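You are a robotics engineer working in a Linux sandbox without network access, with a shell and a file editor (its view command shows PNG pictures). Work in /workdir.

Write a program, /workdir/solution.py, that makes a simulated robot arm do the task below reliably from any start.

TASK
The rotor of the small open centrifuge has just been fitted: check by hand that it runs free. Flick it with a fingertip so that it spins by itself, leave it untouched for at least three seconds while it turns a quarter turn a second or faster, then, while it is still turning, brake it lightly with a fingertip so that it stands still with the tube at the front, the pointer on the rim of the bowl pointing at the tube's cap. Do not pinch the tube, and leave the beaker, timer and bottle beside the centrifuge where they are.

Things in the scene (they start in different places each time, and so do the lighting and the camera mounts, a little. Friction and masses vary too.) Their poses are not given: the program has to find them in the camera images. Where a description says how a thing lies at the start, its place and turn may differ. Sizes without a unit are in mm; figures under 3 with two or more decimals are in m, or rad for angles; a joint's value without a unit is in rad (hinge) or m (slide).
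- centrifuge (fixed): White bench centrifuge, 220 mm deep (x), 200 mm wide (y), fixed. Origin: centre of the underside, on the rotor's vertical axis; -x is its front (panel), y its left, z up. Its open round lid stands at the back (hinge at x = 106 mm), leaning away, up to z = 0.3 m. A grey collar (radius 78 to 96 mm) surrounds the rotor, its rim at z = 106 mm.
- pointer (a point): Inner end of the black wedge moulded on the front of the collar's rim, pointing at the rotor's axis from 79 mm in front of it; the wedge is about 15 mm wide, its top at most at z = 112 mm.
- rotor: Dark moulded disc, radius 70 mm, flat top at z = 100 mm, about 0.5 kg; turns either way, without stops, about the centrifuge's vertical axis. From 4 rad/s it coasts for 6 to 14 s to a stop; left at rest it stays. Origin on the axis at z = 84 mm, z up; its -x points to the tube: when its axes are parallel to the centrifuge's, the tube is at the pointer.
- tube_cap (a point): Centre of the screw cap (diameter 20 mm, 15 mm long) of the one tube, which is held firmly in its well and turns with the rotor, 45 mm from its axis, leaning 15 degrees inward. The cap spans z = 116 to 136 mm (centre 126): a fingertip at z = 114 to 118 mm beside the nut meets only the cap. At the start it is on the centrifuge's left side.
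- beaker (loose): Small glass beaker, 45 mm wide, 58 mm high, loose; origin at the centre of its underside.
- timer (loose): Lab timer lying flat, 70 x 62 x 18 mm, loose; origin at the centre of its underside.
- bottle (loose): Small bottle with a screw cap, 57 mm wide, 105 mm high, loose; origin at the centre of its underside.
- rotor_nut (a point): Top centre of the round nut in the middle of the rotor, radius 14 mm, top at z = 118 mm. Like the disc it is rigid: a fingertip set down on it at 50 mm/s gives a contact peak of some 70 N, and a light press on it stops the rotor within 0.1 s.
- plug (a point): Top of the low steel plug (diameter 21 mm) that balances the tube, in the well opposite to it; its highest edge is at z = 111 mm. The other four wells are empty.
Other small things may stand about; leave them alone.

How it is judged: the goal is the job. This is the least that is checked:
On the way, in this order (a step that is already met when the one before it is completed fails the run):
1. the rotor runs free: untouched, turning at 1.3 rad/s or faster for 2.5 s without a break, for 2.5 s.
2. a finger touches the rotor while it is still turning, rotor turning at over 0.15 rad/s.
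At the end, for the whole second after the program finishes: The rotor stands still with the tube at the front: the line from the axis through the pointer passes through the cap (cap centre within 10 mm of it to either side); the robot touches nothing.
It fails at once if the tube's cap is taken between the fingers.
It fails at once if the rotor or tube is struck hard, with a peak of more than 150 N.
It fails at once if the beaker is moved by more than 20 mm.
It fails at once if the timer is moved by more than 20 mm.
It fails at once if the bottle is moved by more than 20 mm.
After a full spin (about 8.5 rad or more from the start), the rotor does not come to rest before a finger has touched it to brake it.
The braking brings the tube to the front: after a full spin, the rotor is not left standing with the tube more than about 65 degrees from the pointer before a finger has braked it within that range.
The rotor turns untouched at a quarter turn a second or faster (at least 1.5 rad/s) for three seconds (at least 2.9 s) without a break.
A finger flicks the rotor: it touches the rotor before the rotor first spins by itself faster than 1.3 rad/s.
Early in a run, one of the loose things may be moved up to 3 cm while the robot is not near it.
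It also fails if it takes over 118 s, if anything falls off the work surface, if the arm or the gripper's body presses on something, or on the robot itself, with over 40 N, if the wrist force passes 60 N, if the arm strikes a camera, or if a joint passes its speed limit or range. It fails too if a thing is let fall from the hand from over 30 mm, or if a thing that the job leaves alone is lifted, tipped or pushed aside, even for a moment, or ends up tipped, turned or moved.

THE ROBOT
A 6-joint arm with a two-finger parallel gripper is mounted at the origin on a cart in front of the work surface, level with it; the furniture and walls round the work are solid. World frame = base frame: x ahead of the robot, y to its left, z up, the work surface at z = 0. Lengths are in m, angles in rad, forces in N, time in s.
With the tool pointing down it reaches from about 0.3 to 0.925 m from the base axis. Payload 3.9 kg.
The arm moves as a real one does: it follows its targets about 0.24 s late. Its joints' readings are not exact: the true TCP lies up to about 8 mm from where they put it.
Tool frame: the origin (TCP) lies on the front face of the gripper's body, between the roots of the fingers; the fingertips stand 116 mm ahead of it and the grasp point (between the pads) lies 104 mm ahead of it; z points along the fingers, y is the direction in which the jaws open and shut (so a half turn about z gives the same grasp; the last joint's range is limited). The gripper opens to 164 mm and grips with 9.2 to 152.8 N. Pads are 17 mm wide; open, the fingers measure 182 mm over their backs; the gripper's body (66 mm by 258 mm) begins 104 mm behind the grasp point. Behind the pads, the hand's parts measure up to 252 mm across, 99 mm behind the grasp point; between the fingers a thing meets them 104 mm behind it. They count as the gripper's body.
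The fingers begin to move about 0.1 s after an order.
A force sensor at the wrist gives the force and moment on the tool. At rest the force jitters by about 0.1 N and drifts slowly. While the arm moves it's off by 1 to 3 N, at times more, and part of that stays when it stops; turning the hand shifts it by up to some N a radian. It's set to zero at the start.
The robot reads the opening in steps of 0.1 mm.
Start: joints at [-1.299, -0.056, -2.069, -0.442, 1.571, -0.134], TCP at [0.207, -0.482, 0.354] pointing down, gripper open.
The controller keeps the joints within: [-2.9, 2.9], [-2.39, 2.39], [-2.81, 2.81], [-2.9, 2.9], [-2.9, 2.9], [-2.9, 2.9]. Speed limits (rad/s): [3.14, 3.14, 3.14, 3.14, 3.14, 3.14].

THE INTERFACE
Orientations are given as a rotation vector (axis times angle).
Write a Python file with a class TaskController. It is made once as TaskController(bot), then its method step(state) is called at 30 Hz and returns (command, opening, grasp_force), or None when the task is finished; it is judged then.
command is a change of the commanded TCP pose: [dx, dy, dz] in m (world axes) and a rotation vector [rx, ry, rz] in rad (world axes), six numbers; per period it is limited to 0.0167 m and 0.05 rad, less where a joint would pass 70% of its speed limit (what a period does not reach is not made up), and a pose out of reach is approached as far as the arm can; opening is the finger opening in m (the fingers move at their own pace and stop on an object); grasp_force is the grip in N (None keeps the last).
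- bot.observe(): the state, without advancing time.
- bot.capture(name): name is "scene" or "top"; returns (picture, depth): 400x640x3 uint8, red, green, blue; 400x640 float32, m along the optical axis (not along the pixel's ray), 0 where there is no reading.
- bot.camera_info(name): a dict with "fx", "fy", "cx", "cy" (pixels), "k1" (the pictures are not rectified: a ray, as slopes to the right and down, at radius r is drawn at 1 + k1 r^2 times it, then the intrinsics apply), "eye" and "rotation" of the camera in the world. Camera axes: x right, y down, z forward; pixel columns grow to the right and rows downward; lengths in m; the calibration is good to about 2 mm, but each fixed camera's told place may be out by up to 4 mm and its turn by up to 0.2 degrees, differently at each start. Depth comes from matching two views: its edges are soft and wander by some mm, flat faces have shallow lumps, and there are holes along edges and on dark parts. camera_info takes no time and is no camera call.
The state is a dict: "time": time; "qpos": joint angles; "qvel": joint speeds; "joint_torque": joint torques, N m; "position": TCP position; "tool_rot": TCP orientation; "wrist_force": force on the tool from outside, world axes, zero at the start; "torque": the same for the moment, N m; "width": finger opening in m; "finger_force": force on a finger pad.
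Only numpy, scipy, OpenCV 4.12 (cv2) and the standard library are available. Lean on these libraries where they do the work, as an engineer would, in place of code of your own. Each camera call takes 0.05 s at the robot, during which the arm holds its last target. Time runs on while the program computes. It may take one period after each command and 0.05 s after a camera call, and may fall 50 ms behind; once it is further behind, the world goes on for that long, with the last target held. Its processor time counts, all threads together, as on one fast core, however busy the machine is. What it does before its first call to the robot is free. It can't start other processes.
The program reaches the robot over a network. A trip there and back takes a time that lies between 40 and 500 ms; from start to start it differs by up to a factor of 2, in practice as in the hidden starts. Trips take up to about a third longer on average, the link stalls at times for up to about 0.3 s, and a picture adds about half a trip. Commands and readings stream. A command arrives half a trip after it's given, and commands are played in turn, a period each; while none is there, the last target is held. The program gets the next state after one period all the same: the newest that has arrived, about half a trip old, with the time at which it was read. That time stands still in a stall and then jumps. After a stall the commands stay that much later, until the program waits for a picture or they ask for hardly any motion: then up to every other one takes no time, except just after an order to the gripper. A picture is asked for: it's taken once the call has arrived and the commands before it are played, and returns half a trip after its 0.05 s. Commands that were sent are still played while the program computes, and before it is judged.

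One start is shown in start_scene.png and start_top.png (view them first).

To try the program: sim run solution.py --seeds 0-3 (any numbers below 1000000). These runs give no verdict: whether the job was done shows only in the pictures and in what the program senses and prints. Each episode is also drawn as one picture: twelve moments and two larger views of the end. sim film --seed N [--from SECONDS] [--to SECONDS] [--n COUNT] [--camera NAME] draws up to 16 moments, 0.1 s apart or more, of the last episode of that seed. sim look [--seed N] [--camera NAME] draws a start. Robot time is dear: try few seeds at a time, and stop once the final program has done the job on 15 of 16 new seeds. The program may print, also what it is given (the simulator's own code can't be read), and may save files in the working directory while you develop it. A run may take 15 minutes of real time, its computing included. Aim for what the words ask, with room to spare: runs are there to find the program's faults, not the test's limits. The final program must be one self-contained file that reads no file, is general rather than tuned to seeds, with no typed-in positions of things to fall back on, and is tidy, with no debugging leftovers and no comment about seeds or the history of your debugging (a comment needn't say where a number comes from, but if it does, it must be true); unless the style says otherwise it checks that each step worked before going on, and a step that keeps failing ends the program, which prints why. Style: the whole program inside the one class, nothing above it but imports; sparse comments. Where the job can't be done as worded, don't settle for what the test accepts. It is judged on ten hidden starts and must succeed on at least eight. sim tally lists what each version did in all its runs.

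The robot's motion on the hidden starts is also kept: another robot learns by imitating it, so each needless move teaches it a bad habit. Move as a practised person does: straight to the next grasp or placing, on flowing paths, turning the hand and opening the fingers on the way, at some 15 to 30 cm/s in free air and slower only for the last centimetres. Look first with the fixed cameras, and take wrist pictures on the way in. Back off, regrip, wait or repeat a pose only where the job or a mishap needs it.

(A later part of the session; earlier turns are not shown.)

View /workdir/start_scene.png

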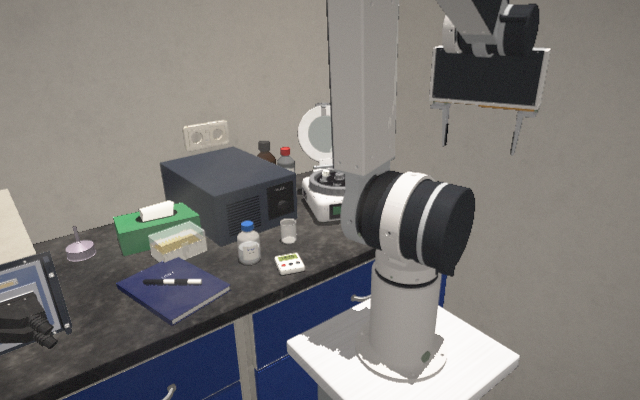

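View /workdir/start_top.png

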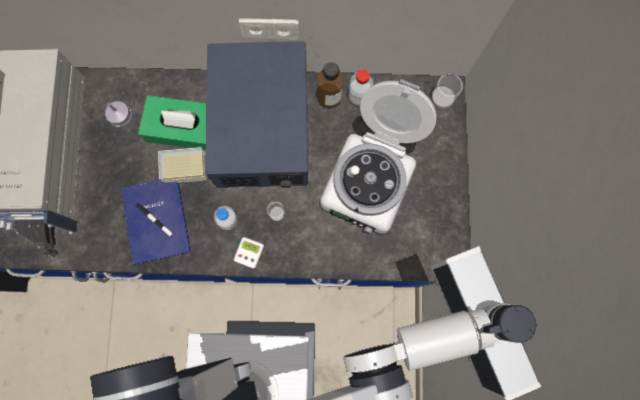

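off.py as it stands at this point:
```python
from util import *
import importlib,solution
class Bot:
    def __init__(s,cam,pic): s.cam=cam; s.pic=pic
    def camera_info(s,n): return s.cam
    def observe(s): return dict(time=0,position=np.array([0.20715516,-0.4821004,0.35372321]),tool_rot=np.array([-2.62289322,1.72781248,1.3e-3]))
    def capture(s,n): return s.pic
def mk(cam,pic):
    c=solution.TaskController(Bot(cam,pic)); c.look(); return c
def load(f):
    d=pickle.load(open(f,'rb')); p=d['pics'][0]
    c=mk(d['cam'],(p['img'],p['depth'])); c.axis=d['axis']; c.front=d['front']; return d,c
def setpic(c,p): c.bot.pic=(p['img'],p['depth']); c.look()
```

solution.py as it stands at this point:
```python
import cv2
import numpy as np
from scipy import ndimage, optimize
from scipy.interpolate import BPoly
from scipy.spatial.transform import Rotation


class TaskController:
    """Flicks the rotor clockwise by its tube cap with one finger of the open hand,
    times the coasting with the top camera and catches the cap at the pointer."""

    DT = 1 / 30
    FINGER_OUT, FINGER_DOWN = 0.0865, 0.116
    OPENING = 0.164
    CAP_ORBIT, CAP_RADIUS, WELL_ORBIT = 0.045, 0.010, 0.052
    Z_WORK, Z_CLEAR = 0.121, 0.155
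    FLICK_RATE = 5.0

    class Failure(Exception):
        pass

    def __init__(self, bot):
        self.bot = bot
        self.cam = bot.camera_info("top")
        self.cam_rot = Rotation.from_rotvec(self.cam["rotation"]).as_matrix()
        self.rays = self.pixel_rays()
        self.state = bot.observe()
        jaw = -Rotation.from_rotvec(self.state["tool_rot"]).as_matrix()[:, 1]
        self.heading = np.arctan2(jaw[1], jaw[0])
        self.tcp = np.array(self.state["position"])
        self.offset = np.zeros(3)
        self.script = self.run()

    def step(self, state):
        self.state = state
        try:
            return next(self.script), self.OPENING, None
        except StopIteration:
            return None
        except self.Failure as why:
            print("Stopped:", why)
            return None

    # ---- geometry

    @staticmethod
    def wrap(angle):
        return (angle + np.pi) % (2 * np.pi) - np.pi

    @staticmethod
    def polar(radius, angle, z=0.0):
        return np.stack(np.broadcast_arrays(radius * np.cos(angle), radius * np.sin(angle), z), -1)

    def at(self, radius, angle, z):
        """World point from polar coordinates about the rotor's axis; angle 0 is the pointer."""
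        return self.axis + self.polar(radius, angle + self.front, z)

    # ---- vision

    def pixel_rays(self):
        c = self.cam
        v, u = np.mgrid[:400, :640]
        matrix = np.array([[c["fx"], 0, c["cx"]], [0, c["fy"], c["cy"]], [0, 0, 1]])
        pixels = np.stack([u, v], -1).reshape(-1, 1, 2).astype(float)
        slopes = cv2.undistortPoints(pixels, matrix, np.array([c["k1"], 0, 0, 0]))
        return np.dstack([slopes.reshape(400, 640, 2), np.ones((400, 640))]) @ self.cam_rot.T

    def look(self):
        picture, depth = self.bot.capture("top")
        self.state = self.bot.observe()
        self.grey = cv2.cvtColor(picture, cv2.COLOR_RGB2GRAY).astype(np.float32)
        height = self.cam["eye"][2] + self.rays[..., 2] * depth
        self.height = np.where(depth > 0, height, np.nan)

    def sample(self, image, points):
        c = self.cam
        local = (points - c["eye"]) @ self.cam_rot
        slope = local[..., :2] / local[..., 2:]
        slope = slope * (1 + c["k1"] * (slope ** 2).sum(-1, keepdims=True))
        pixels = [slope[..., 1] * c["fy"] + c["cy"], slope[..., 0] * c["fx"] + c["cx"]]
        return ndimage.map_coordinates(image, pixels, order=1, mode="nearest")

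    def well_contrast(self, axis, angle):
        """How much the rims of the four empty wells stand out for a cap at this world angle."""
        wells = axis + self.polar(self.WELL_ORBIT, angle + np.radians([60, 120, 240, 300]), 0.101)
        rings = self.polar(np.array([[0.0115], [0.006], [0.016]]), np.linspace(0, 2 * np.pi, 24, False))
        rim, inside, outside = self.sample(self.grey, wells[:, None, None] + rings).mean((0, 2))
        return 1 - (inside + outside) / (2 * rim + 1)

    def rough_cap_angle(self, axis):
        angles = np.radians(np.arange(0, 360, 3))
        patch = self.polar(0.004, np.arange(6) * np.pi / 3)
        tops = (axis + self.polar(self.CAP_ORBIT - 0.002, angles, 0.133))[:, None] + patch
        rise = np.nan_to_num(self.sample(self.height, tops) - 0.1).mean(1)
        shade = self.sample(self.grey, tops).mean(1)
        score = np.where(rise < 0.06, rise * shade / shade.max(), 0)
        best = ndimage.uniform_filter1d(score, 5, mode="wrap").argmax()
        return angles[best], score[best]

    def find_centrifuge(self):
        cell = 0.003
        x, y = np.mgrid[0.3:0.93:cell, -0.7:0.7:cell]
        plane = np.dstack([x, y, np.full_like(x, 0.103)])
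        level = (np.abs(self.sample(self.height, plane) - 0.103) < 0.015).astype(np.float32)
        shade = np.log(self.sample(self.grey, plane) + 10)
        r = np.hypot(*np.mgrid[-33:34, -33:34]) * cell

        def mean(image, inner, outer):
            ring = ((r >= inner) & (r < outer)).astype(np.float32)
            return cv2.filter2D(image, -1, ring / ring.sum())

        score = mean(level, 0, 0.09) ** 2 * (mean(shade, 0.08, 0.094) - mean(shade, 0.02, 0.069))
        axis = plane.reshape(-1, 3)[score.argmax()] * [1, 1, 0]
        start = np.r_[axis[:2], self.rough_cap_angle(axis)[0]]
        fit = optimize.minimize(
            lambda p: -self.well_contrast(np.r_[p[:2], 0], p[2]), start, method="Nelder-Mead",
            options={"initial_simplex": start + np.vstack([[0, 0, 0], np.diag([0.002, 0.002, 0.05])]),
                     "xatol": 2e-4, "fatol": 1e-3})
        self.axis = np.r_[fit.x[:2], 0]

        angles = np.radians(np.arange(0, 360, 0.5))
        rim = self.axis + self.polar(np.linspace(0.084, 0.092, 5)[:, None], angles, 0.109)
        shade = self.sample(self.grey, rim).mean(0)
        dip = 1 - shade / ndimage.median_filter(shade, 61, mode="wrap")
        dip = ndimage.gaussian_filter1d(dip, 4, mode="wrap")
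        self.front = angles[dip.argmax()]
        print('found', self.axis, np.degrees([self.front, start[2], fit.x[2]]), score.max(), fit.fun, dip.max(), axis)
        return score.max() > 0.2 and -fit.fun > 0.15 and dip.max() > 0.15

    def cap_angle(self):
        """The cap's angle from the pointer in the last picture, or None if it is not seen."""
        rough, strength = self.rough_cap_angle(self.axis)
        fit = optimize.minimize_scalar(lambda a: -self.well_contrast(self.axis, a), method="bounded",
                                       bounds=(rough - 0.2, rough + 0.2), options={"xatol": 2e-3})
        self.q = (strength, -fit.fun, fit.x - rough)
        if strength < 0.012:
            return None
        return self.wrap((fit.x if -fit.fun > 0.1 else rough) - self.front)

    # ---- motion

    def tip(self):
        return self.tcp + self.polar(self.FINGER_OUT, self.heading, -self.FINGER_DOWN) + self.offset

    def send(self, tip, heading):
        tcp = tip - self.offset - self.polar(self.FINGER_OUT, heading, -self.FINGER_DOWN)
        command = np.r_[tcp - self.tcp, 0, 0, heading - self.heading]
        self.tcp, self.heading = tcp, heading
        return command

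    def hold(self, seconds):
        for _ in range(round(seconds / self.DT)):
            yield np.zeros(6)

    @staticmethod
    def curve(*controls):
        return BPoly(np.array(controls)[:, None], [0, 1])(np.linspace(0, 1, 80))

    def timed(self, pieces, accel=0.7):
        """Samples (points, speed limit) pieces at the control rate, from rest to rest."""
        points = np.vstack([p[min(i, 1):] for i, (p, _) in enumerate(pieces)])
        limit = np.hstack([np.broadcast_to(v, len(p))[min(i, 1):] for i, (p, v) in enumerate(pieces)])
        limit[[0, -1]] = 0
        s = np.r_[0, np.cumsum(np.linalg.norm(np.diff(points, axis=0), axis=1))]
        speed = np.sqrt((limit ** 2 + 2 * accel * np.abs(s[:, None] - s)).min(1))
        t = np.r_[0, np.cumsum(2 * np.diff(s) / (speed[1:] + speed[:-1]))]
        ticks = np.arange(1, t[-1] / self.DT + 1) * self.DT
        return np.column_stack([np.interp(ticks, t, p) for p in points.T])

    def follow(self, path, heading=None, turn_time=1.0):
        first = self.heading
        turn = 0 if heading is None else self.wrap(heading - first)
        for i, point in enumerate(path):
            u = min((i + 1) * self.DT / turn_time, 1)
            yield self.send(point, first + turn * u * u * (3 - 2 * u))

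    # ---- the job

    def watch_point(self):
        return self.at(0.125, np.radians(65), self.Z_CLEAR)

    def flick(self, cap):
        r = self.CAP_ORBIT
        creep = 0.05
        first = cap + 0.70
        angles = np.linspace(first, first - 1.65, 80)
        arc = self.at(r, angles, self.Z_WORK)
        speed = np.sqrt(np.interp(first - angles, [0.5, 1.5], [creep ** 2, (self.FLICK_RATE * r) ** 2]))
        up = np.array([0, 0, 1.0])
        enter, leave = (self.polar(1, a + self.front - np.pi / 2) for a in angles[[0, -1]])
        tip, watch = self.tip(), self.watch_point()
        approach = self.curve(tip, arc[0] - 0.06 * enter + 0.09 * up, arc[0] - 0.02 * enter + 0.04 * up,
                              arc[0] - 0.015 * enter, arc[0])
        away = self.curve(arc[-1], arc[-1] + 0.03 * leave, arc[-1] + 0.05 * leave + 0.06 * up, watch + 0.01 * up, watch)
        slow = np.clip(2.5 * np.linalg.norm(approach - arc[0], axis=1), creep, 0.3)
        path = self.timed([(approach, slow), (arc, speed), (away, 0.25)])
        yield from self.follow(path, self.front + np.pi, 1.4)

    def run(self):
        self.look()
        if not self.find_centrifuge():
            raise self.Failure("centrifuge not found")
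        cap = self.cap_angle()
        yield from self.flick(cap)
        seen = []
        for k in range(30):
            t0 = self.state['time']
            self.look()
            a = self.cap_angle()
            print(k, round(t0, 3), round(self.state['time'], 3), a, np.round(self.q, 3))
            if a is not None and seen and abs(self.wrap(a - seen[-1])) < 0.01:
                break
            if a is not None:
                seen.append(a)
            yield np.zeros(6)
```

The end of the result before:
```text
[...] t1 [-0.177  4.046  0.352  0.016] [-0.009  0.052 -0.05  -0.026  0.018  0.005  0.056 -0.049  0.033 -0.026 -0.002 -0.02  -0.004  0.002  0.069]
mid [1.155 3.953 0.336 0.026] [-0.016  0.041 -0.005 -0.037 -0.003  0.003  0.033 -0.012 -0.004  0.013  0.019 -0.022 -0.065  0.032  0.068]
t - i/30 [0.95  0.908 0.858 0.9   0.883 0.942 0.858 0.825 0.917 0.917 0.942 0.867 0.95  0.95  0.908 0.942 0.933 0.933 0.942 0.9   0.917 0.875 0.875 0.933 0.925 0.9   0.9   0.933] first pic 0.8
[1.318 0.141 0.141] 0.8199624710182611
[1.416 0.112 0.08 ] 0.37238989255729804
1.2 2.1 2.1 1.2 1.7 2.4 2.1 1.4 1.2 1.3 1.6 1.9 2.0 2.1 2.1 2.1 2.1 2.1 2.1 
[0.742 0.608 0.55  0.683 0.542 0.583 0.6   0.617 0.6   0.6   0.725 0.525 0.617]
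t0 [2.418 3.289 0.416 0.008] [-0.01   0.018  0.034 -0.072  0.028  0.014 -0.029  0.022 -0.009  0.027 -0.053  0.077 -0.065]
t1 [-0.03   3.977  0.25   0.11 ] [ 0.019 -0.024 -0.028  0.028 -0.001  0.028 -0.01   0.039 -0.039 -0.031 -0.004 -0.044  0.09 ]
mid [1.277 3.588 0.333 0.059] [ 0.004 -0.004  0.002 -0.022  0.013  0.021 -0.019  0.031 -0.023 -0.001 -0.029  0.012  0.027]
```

```bash
cd /workdir; cat > an3.py <<'E'
from off import *
import sys
np.set_printoptions(suppress=True,linewidth=250,precision=3)
rows=[]
for f in sys.argv[1:]:
    d,c=load(f)
    h=d['log'][d['pics'][2]['n']-1]['h']
    e=c.polar(1,h);l=c.polar(1,h+np.pi/2)
    for q in d['pics'][2:5]:
        setpic(c,q);tcp=q['st']['position']
        a,b=np.meshgrid(np.arange(.06,.12,.003),np.arange(-.02,.021,.003))
        top=np.nanmedian(c.sample(c.height,tcp+a[...,None]*e+b[...,None]*l+[0,0,.144]))-tcp[2]
        an=np.arange(0,6.28,.05)
        disc=np.nanmedian(c.sample(c.height,c.axis+c.polar(np.arange(.022,.066,.004)[:,None],an,.1)))
        print(top,disc,top-disc+.1)
    a,b=np.meshgrid(np.arange(.16,-.16,-.0004),np.arange(.06,-.06,-.0004),indexing='ij')
    g=c.sample(c.grey,tcp+a[...,None]*e+b[...,None]*l+[0,0,top]);im=cv2.cvtColor(g.astype('u1'),cv2.COLOR_GRAY2BGR)
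    cv2.rectangle(im,(150-82,400-322),(150+82,400+322),(0,0,255),1);rows.append(im)
    print(g[120:250].mean(0)[40:100:2].round());print(g[120:250].mean(0)[200:260:2].round());print(g[50:130:2,110:190].mean(1).round())
cv2.imwrite('a.png',cv2.resize(np.hstack(rows),None,fx=1.5,fy=1.5))
E
python3 an3.py logs/222721_0.pkl logs/224971_0.pkl
```

View /workdir/a.png

```text
0.14668320431489634 0.10402492483823322 0.14265827947666312
0.14682803605168082 0.10336511819491481 0.14346291785676601
0.14691388772910718 0.10320579571822235 0.14370809201088486
[225. 225. 226. 226. 223. 214. 196. 168. 137. 109.  88.  75.  69.  73.  88. 114. 147. 179. 203. 216. 221. 223. 223. 223. 223. 223. 223. 223. 223. 223.]
[208. 209. 210. 211. 212. 213. 214. 215. 216. 217. 216. 213. 205. 190. 169. 146. 130. 124. 125. 128. 129. 130. 132. 133. 135. 137. 139. 141. 143. 144.]
[142. 141. 140. 139. 137. 136. 135. 134. 134. 137. 146. 162. 183. 206. 224. 234. 238. 239. 240. 239. 238. 235. 232. 228. 225. 223. 222. 221. 221. 221. 221. 221. 221. 221. 221. 221. 222. 222. 222. 222.]
0.13762284291513116 0.09371971170524315 0.143903131209888
0.13771901841214362 0.09347539007746111 0.14424362833468252
0.1370980626802235 0.09397429945964973 0.1431237632205738
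[ 44.  43.  41.  40.  38.  36.  35.  34.  34.  35.  40.  54.  78. 109. 144. 177. 201. 213. 220. 223. 224. 224. 224. 224. 224. 224. 224. 224. 224. 224.]
[224. 224. 224. 224. 224. 224. 224. 224. 223. 222. 218. 206. 181. 149. 119.  98.  87.  82.  81.  82.  82.  82.  83.  83.  84.  84.  84.  84.  84.  84.]
[ 79.  79.  78.  78.  78.  78.  78.  78.  78.  79.  79.  80.  82.  90. 106. 131. 160. 192. 217. 231. 236. 237. 238. 238. 237. 235. 232. 228. 226. 225. 224. 224. 224. 224. 224. 224. 224. 224. 224. 224.]
```

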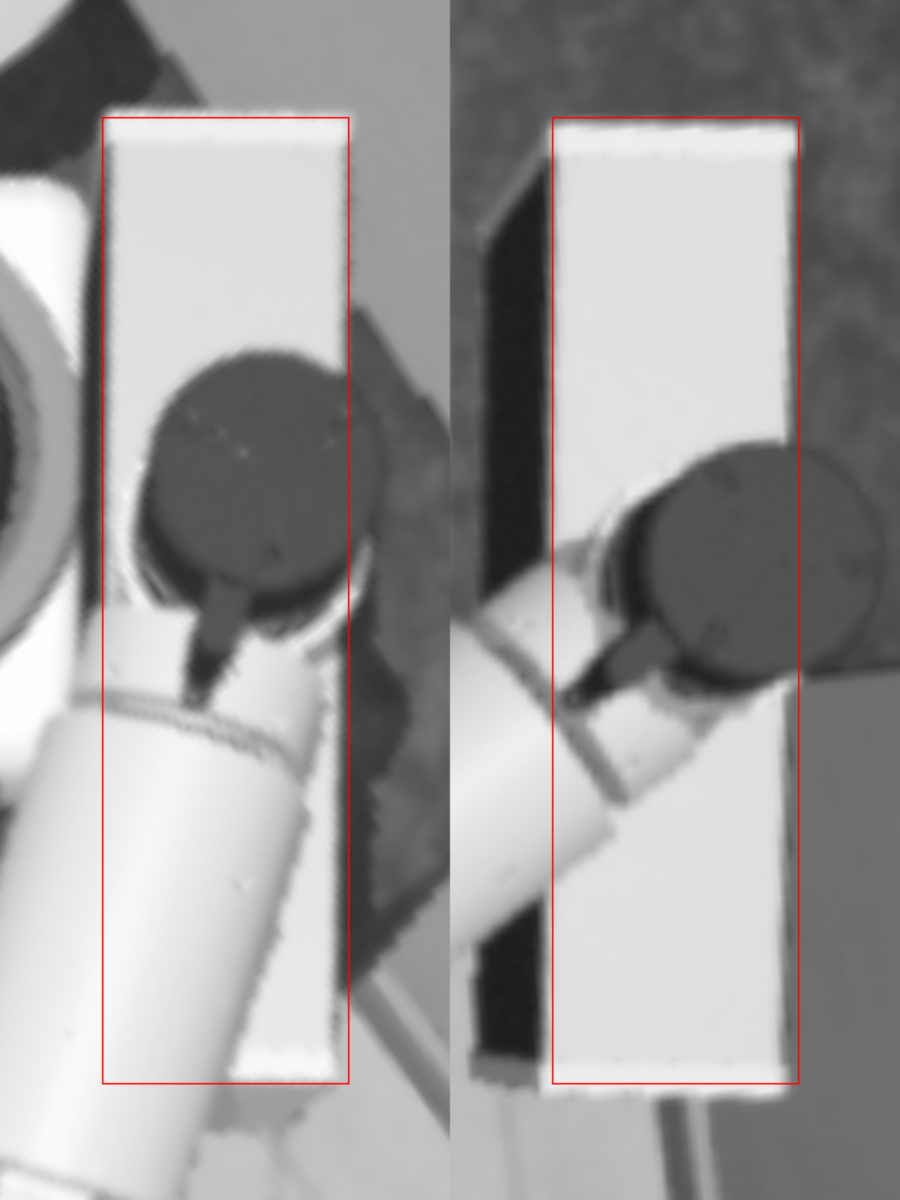

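```bash
cd /workdir; cat > solution.py <<'E'
import cv2
import numpy as np
from scipy import ndimage, optimize
from scipy.interpolate import BPoly
from scipy.spatial.transform import Rotation


class TaskController:
    """Flicks the rotor by the tube's cap with one finger of the open hand, times its coasting
    with the top camera, and brakes the cap at the pointer with a finger that gives way.

    Angles about the rotor's axis count from the pointer, clockwise (the way it is spun).
    Paths are those of the working fingertip, the one farther from the robot.
    """

    DT = 1 / 30
    OPENING = 0.164
    FINGER_OUT, FINGER_DOWN = 0.0865, 0.116
    FINGER_HALF = np.array([0.0045, 0.0085])
    HAND_TOP, HAND_HALF_LENGTH, HAND_HALF_WIDTH = 0.1437, 0.129, 0.032
    ARM_TAU, ARM_LAG = 0.105, 0.28  # the arm acts as two lags of ARM_TAU and a short delay
    CAP_ORBIT, CAP_RADIUS, WELL_ORBIT = 0.045, 0.010, 0.052
    Z_WORK, Z_CLEAR = 0.121, 0.155
    FLICK_RATE, GENTLE_RATE, FREE_RATE, FREE_TIME = 7.0, 2.0, np.pi / 2, 3.2
    TOLERANCE = np.radians(8)

    class Failure(Exception):
        pass

    def __init__(self, bot):
        self.bot = bot
        self.cam = bot.camera_info("top")
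        self.cam_rot = Rotation.from_rotvec(self.cam["rotation"]).as_matrix()
        self.rays = self.pixel_rays()
        self.state = bot.observe()
        jaw = -Rotation.from_rotvec(self.state["tool_rot"]).as_matrix()[:, 1]
        self.heading = np.arctan2(jaw[1], jaw[0])
        self.tcp = np.array(self.state["position"])
        self.offset = np.zeros(3)
        self.script = self.run()

    def step(self, state):
        self.state = state
        try:
            return next(self.script), self.OPENING, None
        except StopIteration:
            return None
        except self.Failure as why:
            print("Stopped:", why)
            return None

    # ---- geometry

    @staticmethod
    def wrap(angle):
        return (angle + np.pi) % (2 * np.pi) - np.pi

    @staticmethod
    def polar(radius, bearing, z=0.0):
        return np.stack(np.broadcast_arrays(radius * np.cos(bearing), radius * np.sin(bearing), z), -1)

    def at(self, radius, angle, z):
        return self.axis + self.polar(radius, self.front - angle, z)

    def tangent(self, angle):
        return self.polar(1.0, self.front - angle - np.pi / 2)

    def touching(self, cap, side):
        """The finger's angle when it touches the cap from ahead (side 1) or behind (side -1)."""
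        def gap(apart):
            between = self.polar(self.CAP_ORBIT, cap + side * apart) - self.polar(self.CAP_ORBIT, cap)
            return np.linalg.norm(np.maximum(np.abs(between[:2]) - self.FINGER_HALF, 0)) - self.CAP_RADIUS
        return cap + side * optimize.brentq(gap, 0, 1)

    # ---- vision

    def pixel_rays(self):
        c = self.cam
        v, u = np.mgrid[:400, :640]
        matrix = np.array([[c["fx"], 0, c["cx"]], [0, c["fy"], c["cy"]], [0, 0, 1]])
        pixels = np.stack([u, v], -1).reshape(-1, 1, 2).astype(float)
        slopes = cv2.undistortPoints(pixels, matrix, np.array([c["k1"], 0, 0, 0]))
        return np.dstack([slopes.reshape(400, 640, 2), np.ones((400, 640))]) @ self.cam_rot.T

    def look(self):
        picture, depth = self.bot.capture("top")
        self.state = self.bot.observe()
        self.grey = cv2.cvtColor(picture, cv2.COLOR_RGB2GRAY).astype(np.float32)
        height = self.cam["eye"][2] + self.rays[..., 2] * depth
        self.height = np.where(depth > 0, height, np.nan)

    def sample(self, image, points):
        c = self.cam
        local = (points - c["eye"]) @ self.cam_rot
        slope = local[..., :2] / local[..., 2:]
        slope = slope * (1 + c["k1"] * (slope ** 2).sum(-1, keepdims=True))
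        pixels = [slope[..., 1] * c["fy"] + c["cy"], slope[..., 0] * c["fx"] + c["cx"]]
        return ndimage.map_coordinates(image, pixels, order=1, mode="nearest")

    def well_contrast(self, axis, bearing):
        """How much the rims of the four empty wells stand out, for a cap at each bearing."""
        wells = axis + self.polar(self.WELL_ORBIT, np.add.outer(bearing, np.radians([60, 120, 240, 300])), 0.101)
        rings = self.polar(np.array([[0.0115], [0.006], [0.016]]), np.linspace(0, 2 * np.pi, 16, False))
        rim, inside, outside = self.sample(self.grey, wells[..., None, None, :] + rings).mean((-3, -1)).T
        return 1 - (inside + outside) / (2 * rim + 1)

    def cap_bearing(self, axis):
        """The wells give the line through cap and plug; the cap is the end with a bright, raised top."""
        bearings = np.radians(np.arange(180))
        contrast = self.well_contrast(axis, bearings)
        ends = bearings[contrast.argmax()] + np.array([0, np.pi])
        tops = axis + self.polar(self.CAP_ORBIT - 0.002, ends, 0.133)
        patch = self.polar(0.007, np.linspace(0, 2 * np.pi, 12, False))
        shade = np.log(self.sample(self.grey, tops[:, None] + patch) + 1).mean(1)
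        self.q = (contrast.max(), abs(shade[0] - shade[1]))
        return ends[shade.argmax()], contrast.max()

    def cap_angle(self):
        bearing, contrast = self.cap_bearing(self.axis)
        return self.wrap(self.front - bearing) if contrast > 0.2 else None

    def find_centrifuge(self):
        cell = 0.003
        x, y = np.mgrid[0.3:0.93:cell, -0.7:0.7:cell]
        plane = np.dstack([x, y, np.full_like(x, 0.103)])
        level = (np.abs(self.sample(self.height, plane) - 0.103) < 0.02).astype(np.float32)
        shade = np.log(self.sample(self.grey, plane) + 10)
        r = np.hypot(*np.mgrid[-33:34, -33:34]) * cell

        def mean(image, inner, outer):
            ring = ((r >= inner) & (r < outer)).astype(np.float32)
            return cv2.filter2D(image, -1, ring / ring.sum())

        score = mean(level, 0, 0.09) ** 2 * (mean(shade, 0.08, 0.094) - mean(shade, 0.02, 0.069))
        rough = plane.reshape(-1, 3)[score.argmax()] * [1, 1, 0]
        nearby = np.vstack([rough, rough + self.polar(0.004, np.arange(6) * np.pi / 3)])
        bearings, contrasts = np.transpose([self.cap_bearing(axis) for axis in nearby])
        start = np.r_[nearby[contrasts.argmax(), :2], bearings[contrasts.argmax()]]
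        simplex = start + np.vstack([np.zeros(3), np.diag([0.002, 0.002, 0.04])])
        fit = optimize.minimize(lambda p: -self.well_contrast(np.r_[p[:2], 0], p[2]), start, method="Nelder-Mead",
                                options={"initial_simplex": simplex, "xatol": 3e-4, "fatol": 1e-3})
        self.axis = np.r_[fit.x[:2], 0]

        bearings = np.radians(np.arange(0, 360, 0.5))
        collar = self.axis + self.polar(np.linspace(0.084, 0.092, 5)[:, None], bearings, 0.109)
        shade = self.sample(self.grey, collar).mean(0)
        notch = ndimage.grey_closing(shade, 31, mode="wrap")
        notch = ndimage.gaussian_filter1d(1 - shade / notch, 4, mode="wrap")
        behind = self.axis + self.polar(np.linspace(0.14, 0.2, 7)[:, None], bearings + np.pi, 0.2)
        facing_lid = (self.sample(self.height, behind) > 0.14).mean(0) > 0.7
        notch = notch * facing_lid
        self.front = bearings[notch.argmax()]
        self.fq = (score.max(), -fit.fun, notch.max(), np.degrees(self.front), facing_lid.sum() / 2)
        return score.max() > 0.15 and -fit.fun > 0.2 and notch.max() > 0.08

    def hand_offset(self):
        """Where the camera sees the resting hand, less where the joints put it."""
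        along, across = self.polar(1.0, self.heading + np.array([0, np.pi / 2]))

        def face(lengths, widths, rise):
            top = self.state["position"] + [0, 0, self.HAND_TOP + rise]
            return top + lengths[:, None, None] * along + widths[:, None] * across

        lengths, widths = np.linspace(0.08, 0.11, 15), np.linspace(-0.015, 0.015, 15)
        disc = self.at(np.linspace(0.022, 0.066, 12)[:, None], np.linspace(0, 2 * np.pi, 90), 0.1)
        hand_z, disc_z = (np.nanmedian(self.sample(self.height, p)) for p in (face(lengths, widths, 0), disc))
        rise = hand_z - self.state["position"][2] - self.HAND_TOP - (disc_z - 0.1)
        if not abs(rise) < 0.015:
            return None
        shifts = np.linspace(-0.016, 0.016, 129)

        def fall(points, mean_axis):
            return -np.gradient(self.sample(self.grey, points).mean(mean_axis), 1000 * shifts)

        sides = (fall(face(lengths, shifts + self.HAND_HALF_WIDTH, rise), 0)
                 - fall(face(lengths, shifts - self.HAND_HALF_WIDTH, rise), 0))
        end = fall(face(shifts + self.HAND_HALF_LENGTH, widths, rise), 1)
        sideways, forward = (shifts[ndimage.gaussian_filter1d(edge, 3).argmax()] if edge.max() > 8 else 0.0
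                             for edge in (sides, end))
        self.hq = (sides.max(), end.max(), forward * 1e3, sideways * 1e3, rise * 1e3)
        return forward * along + sideways * across + [0, 0, np.clip(rise, -0.007, 0.007)]

    # ---- the rotor's coasting: angle and rate at time 0, dry friction, viscous friction

    @staticmethod
    def coast(model, t):
        """Angle and rate at time t; the rotor stays where it stops."""
        angle, rate, dry, viscous = model
        dry, viscous = np.maximum(dry, 0.05), np.maximum(viscous, 1e-3)
        t = np.minimum(t, np.log1p(np.abs(rate) * viscous / dry) / viscous)
        now = (rate + dry / viscous) * np.exp(-viscous * t) - dry / viscous
        return angle + (rate - now - dry * t) / viscous, now

    def fit_coasting(self, times, angles):
        """The best model for the unwrapped sightings, and a spread of models that also fit them."""
        prior, doubt = np.array([0.36, 0.04]), np.array([0.15, 0.03])

        def misfit(model):
            angle, rate = self.coast(model, times)
            late = (angle - angles) / (0.035 * np.maximum(rate, 0.5))
            return np.r_[np.sign(late) * np.sqrt(8 * (np.hypot(1, late / 2) - 1)), (model[2:] - prior) / doubt]

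        rate = (angles[-1] - angles[0]) / (times[-1] - times[0]) + 0.25 * (times[0] + times[-1])
        fit = optimize.least_squares(misfit, np.r_[angles[0] - rate * times[0], rate, prior],
                                     bounds=([-np.inf, 0, 0.05, 1e-3], np.inf), ftol=1e-4, max_nfev=30)
        spread = np.random.default_rng(0).multivariate_normal(fit.x, np.linalg.pinv(fit.jac.T @ fit.jac), 200)
        return fit.x, spread.T

    def arrival(self, model, angle):
        """When and how fast the cap comes to this unwrapped angle, or stops short of it."""
        t = np.arange(0, 40, 0.01)
        angles, rates = self.coast(model, t)
        i = np.argmax(angles >= min(angle, angles[-1]))
        return t[i], rates[i]

    # ---- motion

    def tip(self):
        return self.tcp + self.offset + self.polar(self.FINGER_OUT, self.heading, -self.FINGER_DOWN)

    def watch_point(self):
        """Beside the bowl, where the hand leaves the rotor in the camera's view."""
        return self.at(0.12, -np.radians(65), self.Z_CLEAR)

    @staticmethod
    def curve(*controls):
        return BPoly(np.array(controls)[:, None], [0, 1])(np.linspace(0, 1, 80))

    def timed(self, *pieces, accel=0.7):
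        """Samples pieces of (points, speed limit) at the control rate, from rest to rest."""
        points = np.vstack([p[min(i, 1):] for i, (p, _) in enumerate(pieces)])
        limit = np.hstack([np.broadcast_to(v, len(p))[min(i, 1):] for i, (p, v) in enumerate(pieces)])
        limit[[0, -1]] = 0
        s = np.r_[0, np.cumsum(np.linalg.norm(np.diff(points, axis=0), axis=1) + 1e-9)]
        speed = np.sqrt((limit ** 2 + 2 * accel * np.abs(s[:, None] - s)).min(1))
        t = np.r_[0, np.cumsum(2 * np.diff(s) / (speed[1:] + speed[:-1]))]
        ticks = np.arange(1, t[-1] / self.DT + 1) * self.DT
        return np.column_stack([np.interp(ticks, t, p) for p in points.T])

    def follow(self, path, turn_time=1.3):
        """Streams the path while the jaws' line turns to run from the pointer to the lid."""
        first, turn = self.heading, self.wrap(self.front + np.pi - self.heading)
        for i, point in enumerate(path):
            u = min((i + 1) * self.DT / turn_time, 1)
            heading = first + turn * u * u * (3 - 2 * u)
            tcp = point - self.offset - self.polar(self.FINGER_OUT, heading, -self.FINGER_DOWN)
            move = tcp - self.tcp
            move *= 0.0165 / max(np.linalg.norm(move), 0.0165)
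            command = np.r_[move, 0, 0, np.clip(heading - self.heading, -0.049, 0.049)]
            self.tcp, self.heading = self.tcp + move, self.heading + command[5]
            yield command

    def hold(self, seconds):
        for _ in range(round(seconds / self.DT)):
            yield np.zeros(6)

    def way_in(self, angle):
        """Over the cap's height and down into its orbit."""
        goal = self.at(self.CAP_ORBIT, angle, self.Z_WORK)
        return self.curve(self.tip(), goal + [0, 0, 0.05], goal + [0, 0, 0.035], goal)

    def way_out(self, angle, side):
        """Off the cap, up, and over it to the watch point."""
        start = self.at(self.CAP_ORBIT, angle, self.Z_WORK)
        clear = start + 0.012 * side * self.tangent(angle)
        return self.curve(start, clear, clear + [0, 0, 0.045], start + [0, 0, 0.05], self.watch_point())

    # ---- the job

    def flick(self, cap):
        """Comes down behind the cap, meets it slowly and speeds up along its orbit."""
        creep, up = 0.05, np.array([0, 0, 1.0])
        swept = np.linspace(-0.3, 1.6, 80)
        angles = self.touching(cap, -1) + swept
        rates = np.sqrt(np.interp(swept, [0.2, 1.4], [(creep / self.CAP_ORBIT) ** 2, self.FLICK_RATE ** 2]))
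        radii = self.CAP_ORBIT * (1 + 0.6 * (rates * self.ARM_TAU) ** 2)  # the lagging arm cuts the curve
        arc = self.at(radii, angles, self.Z_WORK)
        enter, leave = self.tangent(angles[[0, -1]])
        watch = self.watch_point()
        approach = self.curve(self.tip(), arc[0] - 0.05 * enter + 0.09 * up, arc[0] - 0.02 * enter + 0.04 * up,
                              arc[0] - 0.015 * enter, arc[0])
        away = self.curve(arc[-1], arc[-1] + 0.04 * leave, arc[-1] + 0.06 * leave + 0.07 * up, watch + 0.01 * up, watch)
        slowing = np.clip(3 * np.linalg.norm(approach - arc[0], axis=1), creep, 0.28)
        easing = np.linspace(rates[-1] * radii[-1], 0.15, len(away))
        yield from self.follow(self.timed((approach, slowing), (arc, rates * radii), (away, easing), accel=1.5))

    def watch_spin(self):
        """Times the rotor until the pass to brake it on is near. Returns its model, the unwrapped
        angle of that pass, the delay of a command and the time that the model counts from."""
        flicked = self.state["time"]
        times, angles, spans, offsets = [], [], [], []
        for _ in range(60):
            asked = self.state["time"]
            self.look()
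            now, cap = self.state["time"], self.cap_angle()
            spans.append(now - asked)
            trip = (np.median(spans) - 0.05) / 1.5
            if 1 < len(spans) < 5:
                offsets += [o for o in [self.hand_offset()] if o is not None]
                self.offset = np.median(offsets, axis=0) if offsets else self.offset
            if cap is None:
                continue
            times.append((asked + now) / 2 - flicked)
            if len(angles) < 3:
                angles.append(angles[-1] + (cap - angles[-1] + 0.1) % (2 * np.pi) - 0.1 if angles else cap)
            else:
                expected = self.coast(model, times[-1] + trip / 4 - 0.025)[0]
                angles.append(expected + self.wrap(cap - expected))
            if len(angles) < 3:
                continue
            model, spread = self.fit_coasting(np.array(times) + trip / 4 - 0.025, np.array(angles))
            delay = trip + self.ARM_LAG
            ready = now - flicked + delay + len(self.timed((self.way_in(0), 0.25))) * self.DT + 0.3
            target = 2 * np.pi * np.ceil(self.coast(model, max(ready, self.FREE_TIME + 0.8))[0] / (2 * np.pi))
            when, rate = self.arrival(model, target)
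            reach = np.quantile(self.coast(spread, 60)[0], 0.02)
            print('  ', np.round([times[-1], spans[-1], angles[-1]], 2), model.round(3), np.round([ready, target, when, rate, reach], 2))
            if rate < 0.05:
                return None
            can_skip = rate > self.GENTLE_RATE and reach > target + 2 * np.pi + 0.7
            if when < ready + np.median(spans) + 0.45 and not can_skip:
                return model, target, delay, flicked
        raise self.Failure("lost sight of the rotor")

    def brake(self, model, target, delay, epoch):
        """Sets the finger in the cap's way, gives way as the cap comes, and stops it at the pointer."""
        when, rate = self.arrival(model, target)
        give = np.clip(0.4 * (rate - 0.9), 0.05, 0.7)
        stop = self.touching(0.0, 1)
        way_in = self.timed((self.way_in(stop - give), 0.25))
        sweep = self.at(self.CAP_ORBIT, np.linspace(stop - give, stop, 40), self.Z_WORK)
        sweep = self.timed((sweep, max(0.6 * rate, 0.3) * self.CAP_ORBIT), accel=1.5)
        meeting = self.arrival(model, target - 0.3 * give)[0]
        spare = epoch + meeting - self.state["time"] - delay - (0.7 * len(sweep) + len(way_in)) * self.DT
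        ahead = 0.25 + 0.3 / max(rate, 0.5)
        print('brake', np.round([when, rate, give, spare, delay, len(way_in) / 30, len(sweep) / 30], 2))
        self.dbg = dict(model=model, target=target, epoch=epoch, stop=stop, give=give, n=self.bot.n, when=when, rate=rate)
        yield from self.hold(spare - ahead)
        yield from self.follow(way_in)
        yield from self.hold(min(spare, ahead))
        yield from self.follow(sweep)
        yield from self.hold(0.3 + 0.5 / max(rate, 0.5))
        yield from self.follow(self.timed((self.way_out(stop, 1), 0.25)))

    def nudge(self, cap):
        """Pushes the cap to the pointer, slowing more gently than friction does so that it stays on the finger."""
        side = np.sign(cap)
        end = self.touching(0.0, side)
        angles = np.linspace(self.touching(cap, side) + 0.15 * side, end, 60)
        rates = np.clip(np.sqrt(2 * 0.13 * np.abs(angles - end)), 0.08, 0.6)
        push = self.at(self.CAP_ORBIT, angles, self.Z_WORK)
        yield from self.follow(self.timed((self.way_in(angles[0]), 0.2), (push, rates * self.CAP_ORBIT)))
        yield from self.hold(0.25)
        yield from self.follow(self.timed((self.way_out(end, side), 0.25)))

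    def resting_angle(self):
        last = None
        for _ in range(30):
            self.look()
            cap = self.cap_angle()
            if cap is not None and last is not None and abs(self.wrap(cap - last)) < 0.02:
                return cap
            last = cap
        raise self.Failure("the rotor is not seen to come to rest")

    def run(self):
        for _ in range(3):
            self.look()
            if self.find_centrifuge():
                break
        else:
            raise self.Failure("centrifuge not found")
        cap = self.cap_angle()
        print('found', self.axis.round(4), np.round(self.fq, 2), np.degrees(cap).round())

        for _ in range(3):
            yield from self.flick(cap)
            plan = self.watch_spin()
            print('hand', np.round(self.hq, 1))
            if plan:
                yield from self.brake(*plan)
            cap = self.resting_angle()
            print('rest', np.degrees(cap))
            if plan and self.coast(plan[0], self.FREE_TIME + 0.5)[1] > self.FREE_RATE:
                break
        else:
            raise self.Failure("the rotor does not run free for long enough")

        for _ in range(4):
            if abs(cap) < self.TOLERANCE:
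                break
            yield from self.nudge(cap)
            cap = self.resting_angle()
        if abs(cap) >= self.TOLERANCE:
            raise self.Failure("the tube does not stay at the pointer")
        print(f"The rotor ran free; the tube stands {np.degrees(cap):+.1f} degrees from the pointer.")
E
cat > an4.py <<'E'
from off import *
import sys,time
np.set_printoptions(suppress=True,linewidth=250,precision=2)
for f in sys.argv[1:]:
    d,c=load(f);t=time.time();print(f,c.find_centrifuge(),time.time()-t,np.round(c.fq,2),c.axis*1000)
    Q=[];H=[]
    for q in d['pics']:
        setpic(c,q);t=time.time();a=c.cap_angle();t=time.time()-t;Q.append((a if a is not None else 9,)+c.q)
    print(np.array(Q).T,t)
    for q in d['pics'][2:6]:
        setpic(c,q);c.state=q['st'];c.heading=d['log'][q['n']-1]['h'];t=time.time();c.hand_offset();print(np.array(c.hq),time.time()-t)
E
python3 an4.py logs/*.pkl
cat > fl.py <<'E'
from off import *
from scipy import signal
np.set_printoptions(suppress=True,linewidth=250,precision=2)
d,c0=load('logs/222721_0.pkl')
def actual(c,gen):
    P=[c.tip()];M=[]
    for m in gen: P.append(c.tip());M.append(m)
    P=np.array(P+[P[-1]]*20);tt=np.arange(0,len(P)/30,.002)
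    u=np.column_stack([np.interp(tt,np.arange(len(P))/30,P[:,k]) for k in range(3)])-P[0]
    a=np.exp(-.002/.105)
    for _ in range(2):u=signal.lfilter([1-a],[1,-a],u,axis=0)
    return u+P[0],np.array(M)
def rotor(c,X,cap,w=0,e=.12):
    X=X-c.axis;cs,sn=np.cos(c.front),np.sin(c.front)
    X=np.column_stack([X[:,0]*cs+X[:,1]*sn,X[:,0]*sn-X[:,1]*cs,X[:,2]]);V=np.gradient(X,.002,axis=0)
    imp=0;rel=None;th=cap;minlev=1
    for i,(x,v) in enumerate(zip(X,V)):
        th+=w*.002;w-=np.sign(w)*(.33+.03*abs(w))*.002
        if x[2]>.134: continue
        p=.045*np.array([np.cos(th),np.sin(th)]);r=p-x[:2];g=r-np.clip(r,-c.FINGER_HALF,c.FINGER_HALF);n=np.linalg.norm(g)
        if n<.01:
            nn=g/(n+1e-9);lev=nn@[-p[1],p[0]];vr=lev*w-nn@v[:2]
            if vr<0: w-=(1+e)*vr/lev;imp=max(imp,-vr);rel=(i*.002,np.hypot(*x[:2])*1e3,x[2]*1e3,w);minlev=min(minlev,abs(lev)/.045)
    low=X[:,2]<.125
    return rel,imp,minlev,np.hypot(X[low,0],X[low,1]).min(),X[:,0].min(),th
if __name__=='__main__':
  rng=np.random.default_rng(0)
  for cap in np.radians([45,70,90,115,140]):
    _,c=load('logs/222721_0.pkl');X,M=actual(c,c.flick(cap));sp=np.linalg.norm(M[:,:3],axis=1)*30
    r=rotor(c,X,cap);print(round(np.degrees(cap)),len(M)/30,sp.max().round(2),np.array(r[0]),np.array(r[1:5])*[1e3,1,1e3,1e3])
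    o=[rotor(c,X+c.polar(.008,a,rng.uniform(-.006,.006)),cap) for a in np.arange(8)*np.pi/4]
    print('   w',np.array([q[0][3] for q in o]),'imp',np.array([q[1] for q in o]),'lev',min(q[2] for q in o).round(2),'rmin',min(q[3] for q in o).round(3))
  print(sp)
E
python3 fl.py
```

```text
logs/222721_0.pkl True 0.15117692947387695 [  0.71   0.46   0.24 143.    59.  ] [ 551.42 -381.48    0.  ]
[[ 1.12 -0.14  2.48 -1.13  1.29 -2.86 -0.79  1.01  2.67 -2.27 -1.15 -0.3   0.47  1.08  1.43  1.64  1.68  1.68]
 [ 0.46  0.46  0.45  0.45  0.44  0.46  0.45  0.46  0.46  0.44  0.45  0.46  0.45  0.44  0.44  0.44  0.45  0.45]
 [ 0.65  0.04  1.11  0.66  0.74  1.14  0.37  0.61  1.14  1.07  0.66  0.09  0.17  0.66  0.78  0.88  0.94  0.94]] 0.004328012466430664
[62.54 29.43  3.25 -0.25 -1.29] 0.002471446990966797
[61.54 29.22  2.75 -0.25 -0.56] 0.0020110607147216797
[61.91 29.33  2.75 -0.25 -0.25] 0.002023458480834961
[61.85 29.2   2.75 -0.25 -0.14] 0.001947641372680664
logs/224971_0.pkl True 0.18315601348876953 [  0.73   0.47   0.29 172.5   56.5 ] [ 455.85 -283.95    0.  ]
[[ 1.96 -0.1   2.47 -1.84  0.15  1.72  3.08 -1.86 -0.83  0.2   0.93  1.6   2.02  2.3   2.42  2.43  2.43  2.43  2.43  2.43]
 [ 0.47  0.47  0.46  0.46  0.46  0.46  0.47  0.46  0.47  0.47  0.46  0.46  0.46  0.47  0.46  0.47  0.47  0.47  0.47  0.47]
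 [ 0.8   0.21  0.87  0.88  0.18  0.7   0.95  0.86  0.49  0.16  0.28  0.66  0.79  0.85  0.88  0.89  0.89  0.89  0.88  0.88]] 0.004652500152587891
[81.19 39.17 -3.5   2.75  0.73] 0.0022699832916259766
[81.36 39.22 -3.75  3.    1.08] 0.0019767284393310547
[81.93 39.22 -3.5   2.75 -0.05] 0.002148866653442383
[81.9  39.13 -3.25  2.5  -0.39] 0.002050161361694336
45 3.433333333333333 0.41 [  2.63  45.3  124.33   5.46] [ 48.1    0.9   44.83 -28.47]
Traceback (most recent call last):
  File "/workdir/fl.py", line 31, in <module>
    o=[rotor(c,X+c.polar(.008,a,rng.uniform(-.006,.006)),cap) for a in np.arange(8)*np.pi/4]
       ~~~~~^^^^^^^^^^^^^^^^^^^^^^^^^^^^^^^^^^^^^^^^^^^^^^^^^
  File "/workdir/fl.py", line 25, in rotor
    return rel,imp,minlev,np.hypot(X[low,0],X[low,1]).min(),X[:,0].min(),th
                          ~~~~~~~~~~~~~~~~~~~~~~~~~~~~~~~^^
ValueError: zero-size array to reduction operation minimum which has no identity
```

```bash
cd /workdir; python3 - <<'E'
s=open('solution.py').read()
a=s.index('        tops = axis + self.polar(self.CAP_ORBIT - 0.002, ends');b=s.index('    def cap_angle')
s=s[:a]+'''        patch = self.polar(np.linspace(0.003, 0.009, 4)[:, None], np.linspace(0, 2 * np.pi, 16, False))
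        tops = (axis + self.polar(self.CAP_ORBIT - 0.002, ends, 0.134))[:, None] + patch.reshape(-1, 3)
        rays = tops - self.cam["eye"]
        behind = tops + rays * (0.107 - tops[..., 2:]) / rays[..., 2:]
        wells = axis + self.polar(self.WELL_ORBIT - 0.001, ends, 0.107)
        off_plug = np.linalg.norm(behind - wells[:, None], axis=-1) > 0.013
        disc = self.sample(self.grey, axis + self.polar(0.045, ends[:, None] + np.radians([-90, -30, 30, 90]), 0.1))
        bright = np.log((self.sample(self.grey, tops) + 1) / (1.8 * np.median(disc) + 1))
        evidence = (bright * off_plug).mean(1)
        self.q = (contrast.max(), evidence.max(), evidence.min())
        return ends[evidence.argmax()], contrast.max()

'''+s[b:]
open('solution.py','w').write(s)
E
sed -i 's/low=X\[:,2\]<.125/low=X[:,2]<X[:,2].min()+.004/' fl.py; python3 an4.py logs/*.pkl; python3 fl.py
```

```text
logs/222721_0.pkl True 0.16899752616882324 [  0.71   0.46   0.24 143.    59.  ] [ 551.42 -381.48    0.  ]
[[ 1.12 -0.14  2.48 -1.13  1.29 -2.86 -0.79  1.01  2.67 -2.27 -1.15 -0.3   0.47  1.08  1.43  1.64  1.68  1.68]
 [ 0.46  0.46  0.45  0.45  0.44  0.46  0.45  0.46  0.46  0.44  0.45  0.46  0.45  0.44  0.44  0.44  0.45  0.45]
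 [ 0.45  0.56  0.06  0.47  0.4   0.    0.49  0.49  0.    0.13  0.45  0.55  0.55  0.44  0.37  0.31  0.29  0.29]
 [-0.12  0.   -0.37 -0.11 -0.17 -0.38 -0.03 -0.11 -0.39 -0.35 -0.11  0.   -0.01 -0.12 -0.2  -0.27 -0.29 -0.29]] 0.004686832427978516
[62.54 29.43  3.25 -0.25 -1.29] 0.002202272415161133
[61.54 29.22  2.75 -0.25 -0.56] 0.002238035202026367
[61.91 29.33  2.75 -0.25 -0.25] 0.0020864009857177734
[61.85 29.2   2.75 -0.25 -0.14] 0.002033233642578125
logs/224971_0.pkl True 0.14841318130493164 [  0.73   0.47   0.29 172.5   56.5 ] [ 455.85 -283.95    0.  ]
[[ 1.96 -0.1   2.47 -1.84  0.15  1.72  3.08 -1.86 -0.83  0.2   0.93  1.6   2.02  2.3   2.42  2.43  2.43  2.43  2.43  2.43]
 [ 0.47  0.47  0.46  0.46  0.46  0.46  0.47  0.46  0.47  0.47  0.46  0.46  0.46  0.47  0.46  0.47  0.47  0.47  0.47  0.47]
 [ 0.21  0.4   0.08  0.08  0.39  0.22  0.    0.05  0.28  0.39  0.38  0.3   0.19  0.12  0.09  0.09  0.09  0.09  0.09  0.09]
 [-0.16  0.   -0.24 -0.26  0.   -0.11 -0.28 -0.25 -0.06  0.   -0.   -0.09 -0.16 -0.21 -0.24 -0.24 -0.24 -0.24 -0.24 -0.24]] 0.004746437072753906
[81.19 39.17 -3.5   2.75  0.73] 0.0020973682403564453
[81.36 39.22 -3.75  3.    1.08] 0.0020322799682617188
[81.93 39.22 -3.5   2.75 -0.05] 0.002238750457763672
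[81.9  39.13 -3.25  2.5  -0.39] 0.0021822452545166016
45 3.433333333333333 0.41 [  2.63  45.3  124.33   5.46] [ 48.1    0.9   44.83 -28.47]
   w [5.6  5.19 5.27 5.21 5.23 5.4  6.22 6.22] imp [0.06 0.05 0.02 0.04 0.07 0.08 0.06 0.05] lev 0.57 rmin 0.037
70 3.433333333333333 0.42 [  2.63  45.7  121.58   6.31] [ 38.49   0.78  44.82 -42.53]
   w [4.61 4.82 5.49 6.47 8.59 9.3  7.84 5.86] imp [0.04 0.04 0.06 0.08 0.07 0.06 0.05 0.05] lev 0.38 rmin 0.037
90 3.433333333333333 0.42 [  2.7   45.75 121.47   5.46] [ 47.29   0.8   44.82 -47.02]
   w [4.94 5.3  5.53 6.76 9.13 8.66 6.3  4.8 ] imp [0.04 0.05 0.06 0.08 0.07 0.05 0.05 0.04] lev 0.4 rmin 0.037
115 3.4 0.41 [  2.85  46.27 125.02   6.  ] [ 49.81   0.77  44.81 -46.68]
   w [5.11 5.84 6.24 6.3  7.05 6.23 5.3  4.84] imp [0.05 0.05 0.06 0.08 0.07 0.05 0.05 0.05] lev 0.44 rmin 0.037
140 3.3666666666666667 0.42 [  2.84  45.76 121.81   5.88] [ 48.89   0.81  44.81 -45.76]
   w [4.92 5.96 7.32 7.92 7.22 5.8  4.5  4.19] imp [0.04 0.05 0.07 0.07 0.06 0.05 0.05 0.05] lev 0.41 rmin 0.037
[0.11 0.11 0.11 0.11 0.22 0.26 0.29 0.3  0.3  0.31 0.31 0.31 0.32 0.32 0.33 0.33 0.34 0.34 0.34 0.34 0.35 0.35 0.35 0.35 0.35 0.35 0.35 0.34 0.34 0.34 0.33 0.3  0.28 0.25 0.22 0.2  0.18 0.16 0.14 0.12 0.11 0.1  0.09 0.08 0.08 0.07 0.06 0.06 0.05
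 0.05 0.05 0.05 0.05 0.05 0.05 0.05 0.05 0.05 0.05 0.05 0.05 0.05 0.05 0.05 0.05 0.05 0.05 0.05 0.05 0.05 0.05 0.05 0.05 0.07 0.11 0.14 0.17 0.21 0.25 0.3  0.34 0.39 0.42 0.4  0.38 0.36 0.34 0.32 0.31 0.29 0.28 0.26 0.25 0.23 0.22 0.21 0.19 0.15
 0.1  0.05 0.01]
```

```bash
cd /workdir; python3 - <<'E'
s=open('solution.py').read()
def rep(a,b):
    global s
    assert s.count(a)==1,a
    s=s.replace(a,b)
rep('''    def fit_coasting(self, times, angles):
        """The best model for the unwrapped sightings, and a spread of models that also fit them."""
        prior, doubt = np.array([0.36, 0.04]), np.array([0.15, 0.03])

''','''    def first_guess(self, times, seen):
        """Tries all rates on the first sightings, as the cap may turn right round between two."""
        rates = np.arange(0, 10.5, 0.05)[:, None]
        angles = self.coast((0, rates, *self.FRICTION), times)[0]
        phases = np.exp(1j * (seen - angles)).mean(1)
        best = (np.abs(phases) - 0.002 * (rates[:, 0] - 6) ** 2).argmax()
        return np.r_[np.angle(phases[best]), rates[best], self.FRICTION]

    def fit_coasting(self, times, seen, guess):
        """The model that fits the sightings best, and a spread of models that also do."""
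        expected = self.coast(guess, times)[0]
        angles = expected + self.wrap(seen - expected)

''')
rep("(model[2:] - prior) / doubt]","friction]")
rep("            return np.r_[np.sign(late)","            friction = (model[2:] - self.FRICTION) / self.FRICTION_DOUBT\n            return np.r_[np.sign(late)")
rep('''        rate = (angles[-1] - angles[0]) / (times[-1] - times[0]) + 0.25 * (times[0] + times[-1])
        fit = optimize.least_squares(misfit, np.r_[angles[0] - rate * times[0], rate, prior],
                                     bounds=([-np.inf, 0, 0.05, 1e-3], np.inf), ftol=1e-4, max_nfev=30)
''','''        fit = optimize.least_squares(misfit, guess, bounds=([-np.inf, 0, 0.05, 1e-3], np.inf), ftol=1e-4, max_nfev=30)
''')
rep("    TOLERANCE =","    FRICTION, FRICTION_DOUBT = np.array([0.36, 0.04]), np.array([0.15, 0.03])\n    TOLERANCE =")
a=s.index("            if len(angles) < 3:\n                angles.append");b=s.index("            delay = trip")
s=s[:a]+'''            angles.append(cap)
            if len(angles) < 3:
                continue
            taken, seen = np.array(times) + trip / 4 - 0.025, np.array(angles)
            guess = self.first_guess(taken, seen) if len(angles) < 6 else model
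            model, spread = self.fit_coasting(taken, seen, guess)
'''+s[b:]
rep("can_skip = rate > self.GENTLE_RATE and reach > target + 2 * np.pi + 0.7","can_skip = (rate > self.GENTLE_RATE or when < ready + 0.25) and reach > target + 2 * np.pi + 0.7")
rep("np.clip(3 * np.linalg.norm(approach - arc[0], axis=1), creep, 0.28)","np.clip(4 * np.linalg.norm(approach - arc[0], axis=1), creep, 0.25)")
rep('''np.degrees(cap).round())
''','''np.degrees(cap).round())
        offset = self.hand_offset()
        self.offset = self.offset if offset is None else offset
        print('hand0', np.round(self.hq, 1), (self.offset * 1e3).round(1))
''')
rep("print('hand', np.round(self.hq, 1))","print('hand', np.round(self.hq, 1), (self.offset * 1e3).round(1))")
open('solution.py','w').write(s)
E
cat > an5.py <<'E'
from off import *
import sys
np.set_printoptions(suppress=True,linewidth=250,precision=1)
for f in sys.argv[1:]:
    d,c=load(f);c.state=d['pics'][0]['st'];o=c.hand_offset();q=d['pics'][3];h=c.hq
    setpic(c,q);c.state=q['st'];c.heading=d['log'][q['n']-1]['h'];print(f,o*1e3,c.hand_offset()*1e3,np.array(h))
E
python3 an5.py logs/*; cat solution.py hook.py > dev.py; sim run dev.py --seeds 2-3
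```

```text
logs/222721_0.pkl [ 2.5 -0.  -2. ] [ 2.  -1.9 -0.6] [66.9 38.7  2.2 -1.  -2. ]
logs/224971_0.pkl [-2.7  4.3  0.1] [-3.3  3.5  1.1] [70.2 40.9 -0.8  5.   0.1]
seed 2: ran (23.72 s, 0.55 s of it while the program computed)
  peaks (forces smoothed over 0.04 s; joint_speed as a share of its limit): {'wrist_N': 4.3, 'joint_speed': 0.53}
  printed:
    found [ 0.4984 -0.3271  0.    ] [  0.76   0.46   0.27 145.5   54.  ] 85.0
    hand0 [63.5 41.1  2.2 -1.2 -1.2] [ 2.6 -0.3 -1.2]
       [ 1.38  0.5  -2.07] [-1.628  4.549  0.382  0.044] [ 3.44 12.57  4.17  2.33 12.15]
    hand [75.7 39.   3.2  0.  -1.2] [ 3.  -1.9 -1.1]
    brake [4.17 2.33 0.57 0.66 0.58 0.9  0.47]
    rest -30.499999999999986
    The rotor ran free; the tube stands -4.5 degrees from the pointer.
    logs/209490_0.pkl
seed 3: ran (26.62 s, 0.73 s of it while the program computed)
  peaks (forces smoothed over 0.04 s; joint_speed as a share of its limit): {'wrist_N': 11.53, 'joint_speed': 0.43}
  printed:
    found [ 0.5719 -0.3391  0.    ] [  0.6    0.38   0.24 161.    60.5 ] 134.0
    hand0 [76.2 42.8 -0.3 -3.8 -2.7] [ 1.3 -3.5 -2.7]
       [1.98 0.68 1.45] [-2.694  5.485  0.324  0.033] [ 4.34 18.85  5.04  3.14 19.88]
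    hand [85.2 41.1  3.  -4.  -1.8] [ 1.7 -4.8 -1.7]
    brake [5.04 3.14 0.7  0.69 0.79 0.87 0.43]
    rest 164.00000000000003
    The rotor ran free; the tube stands -3.0 degrees from the pointer.
    logs/224973_0.pkl
seed 2 drawn, picture: /workdir/pics/film_5_2.png
seed 3 drawn, picture: /workdir/pics/film_5_3.png
2 run
```

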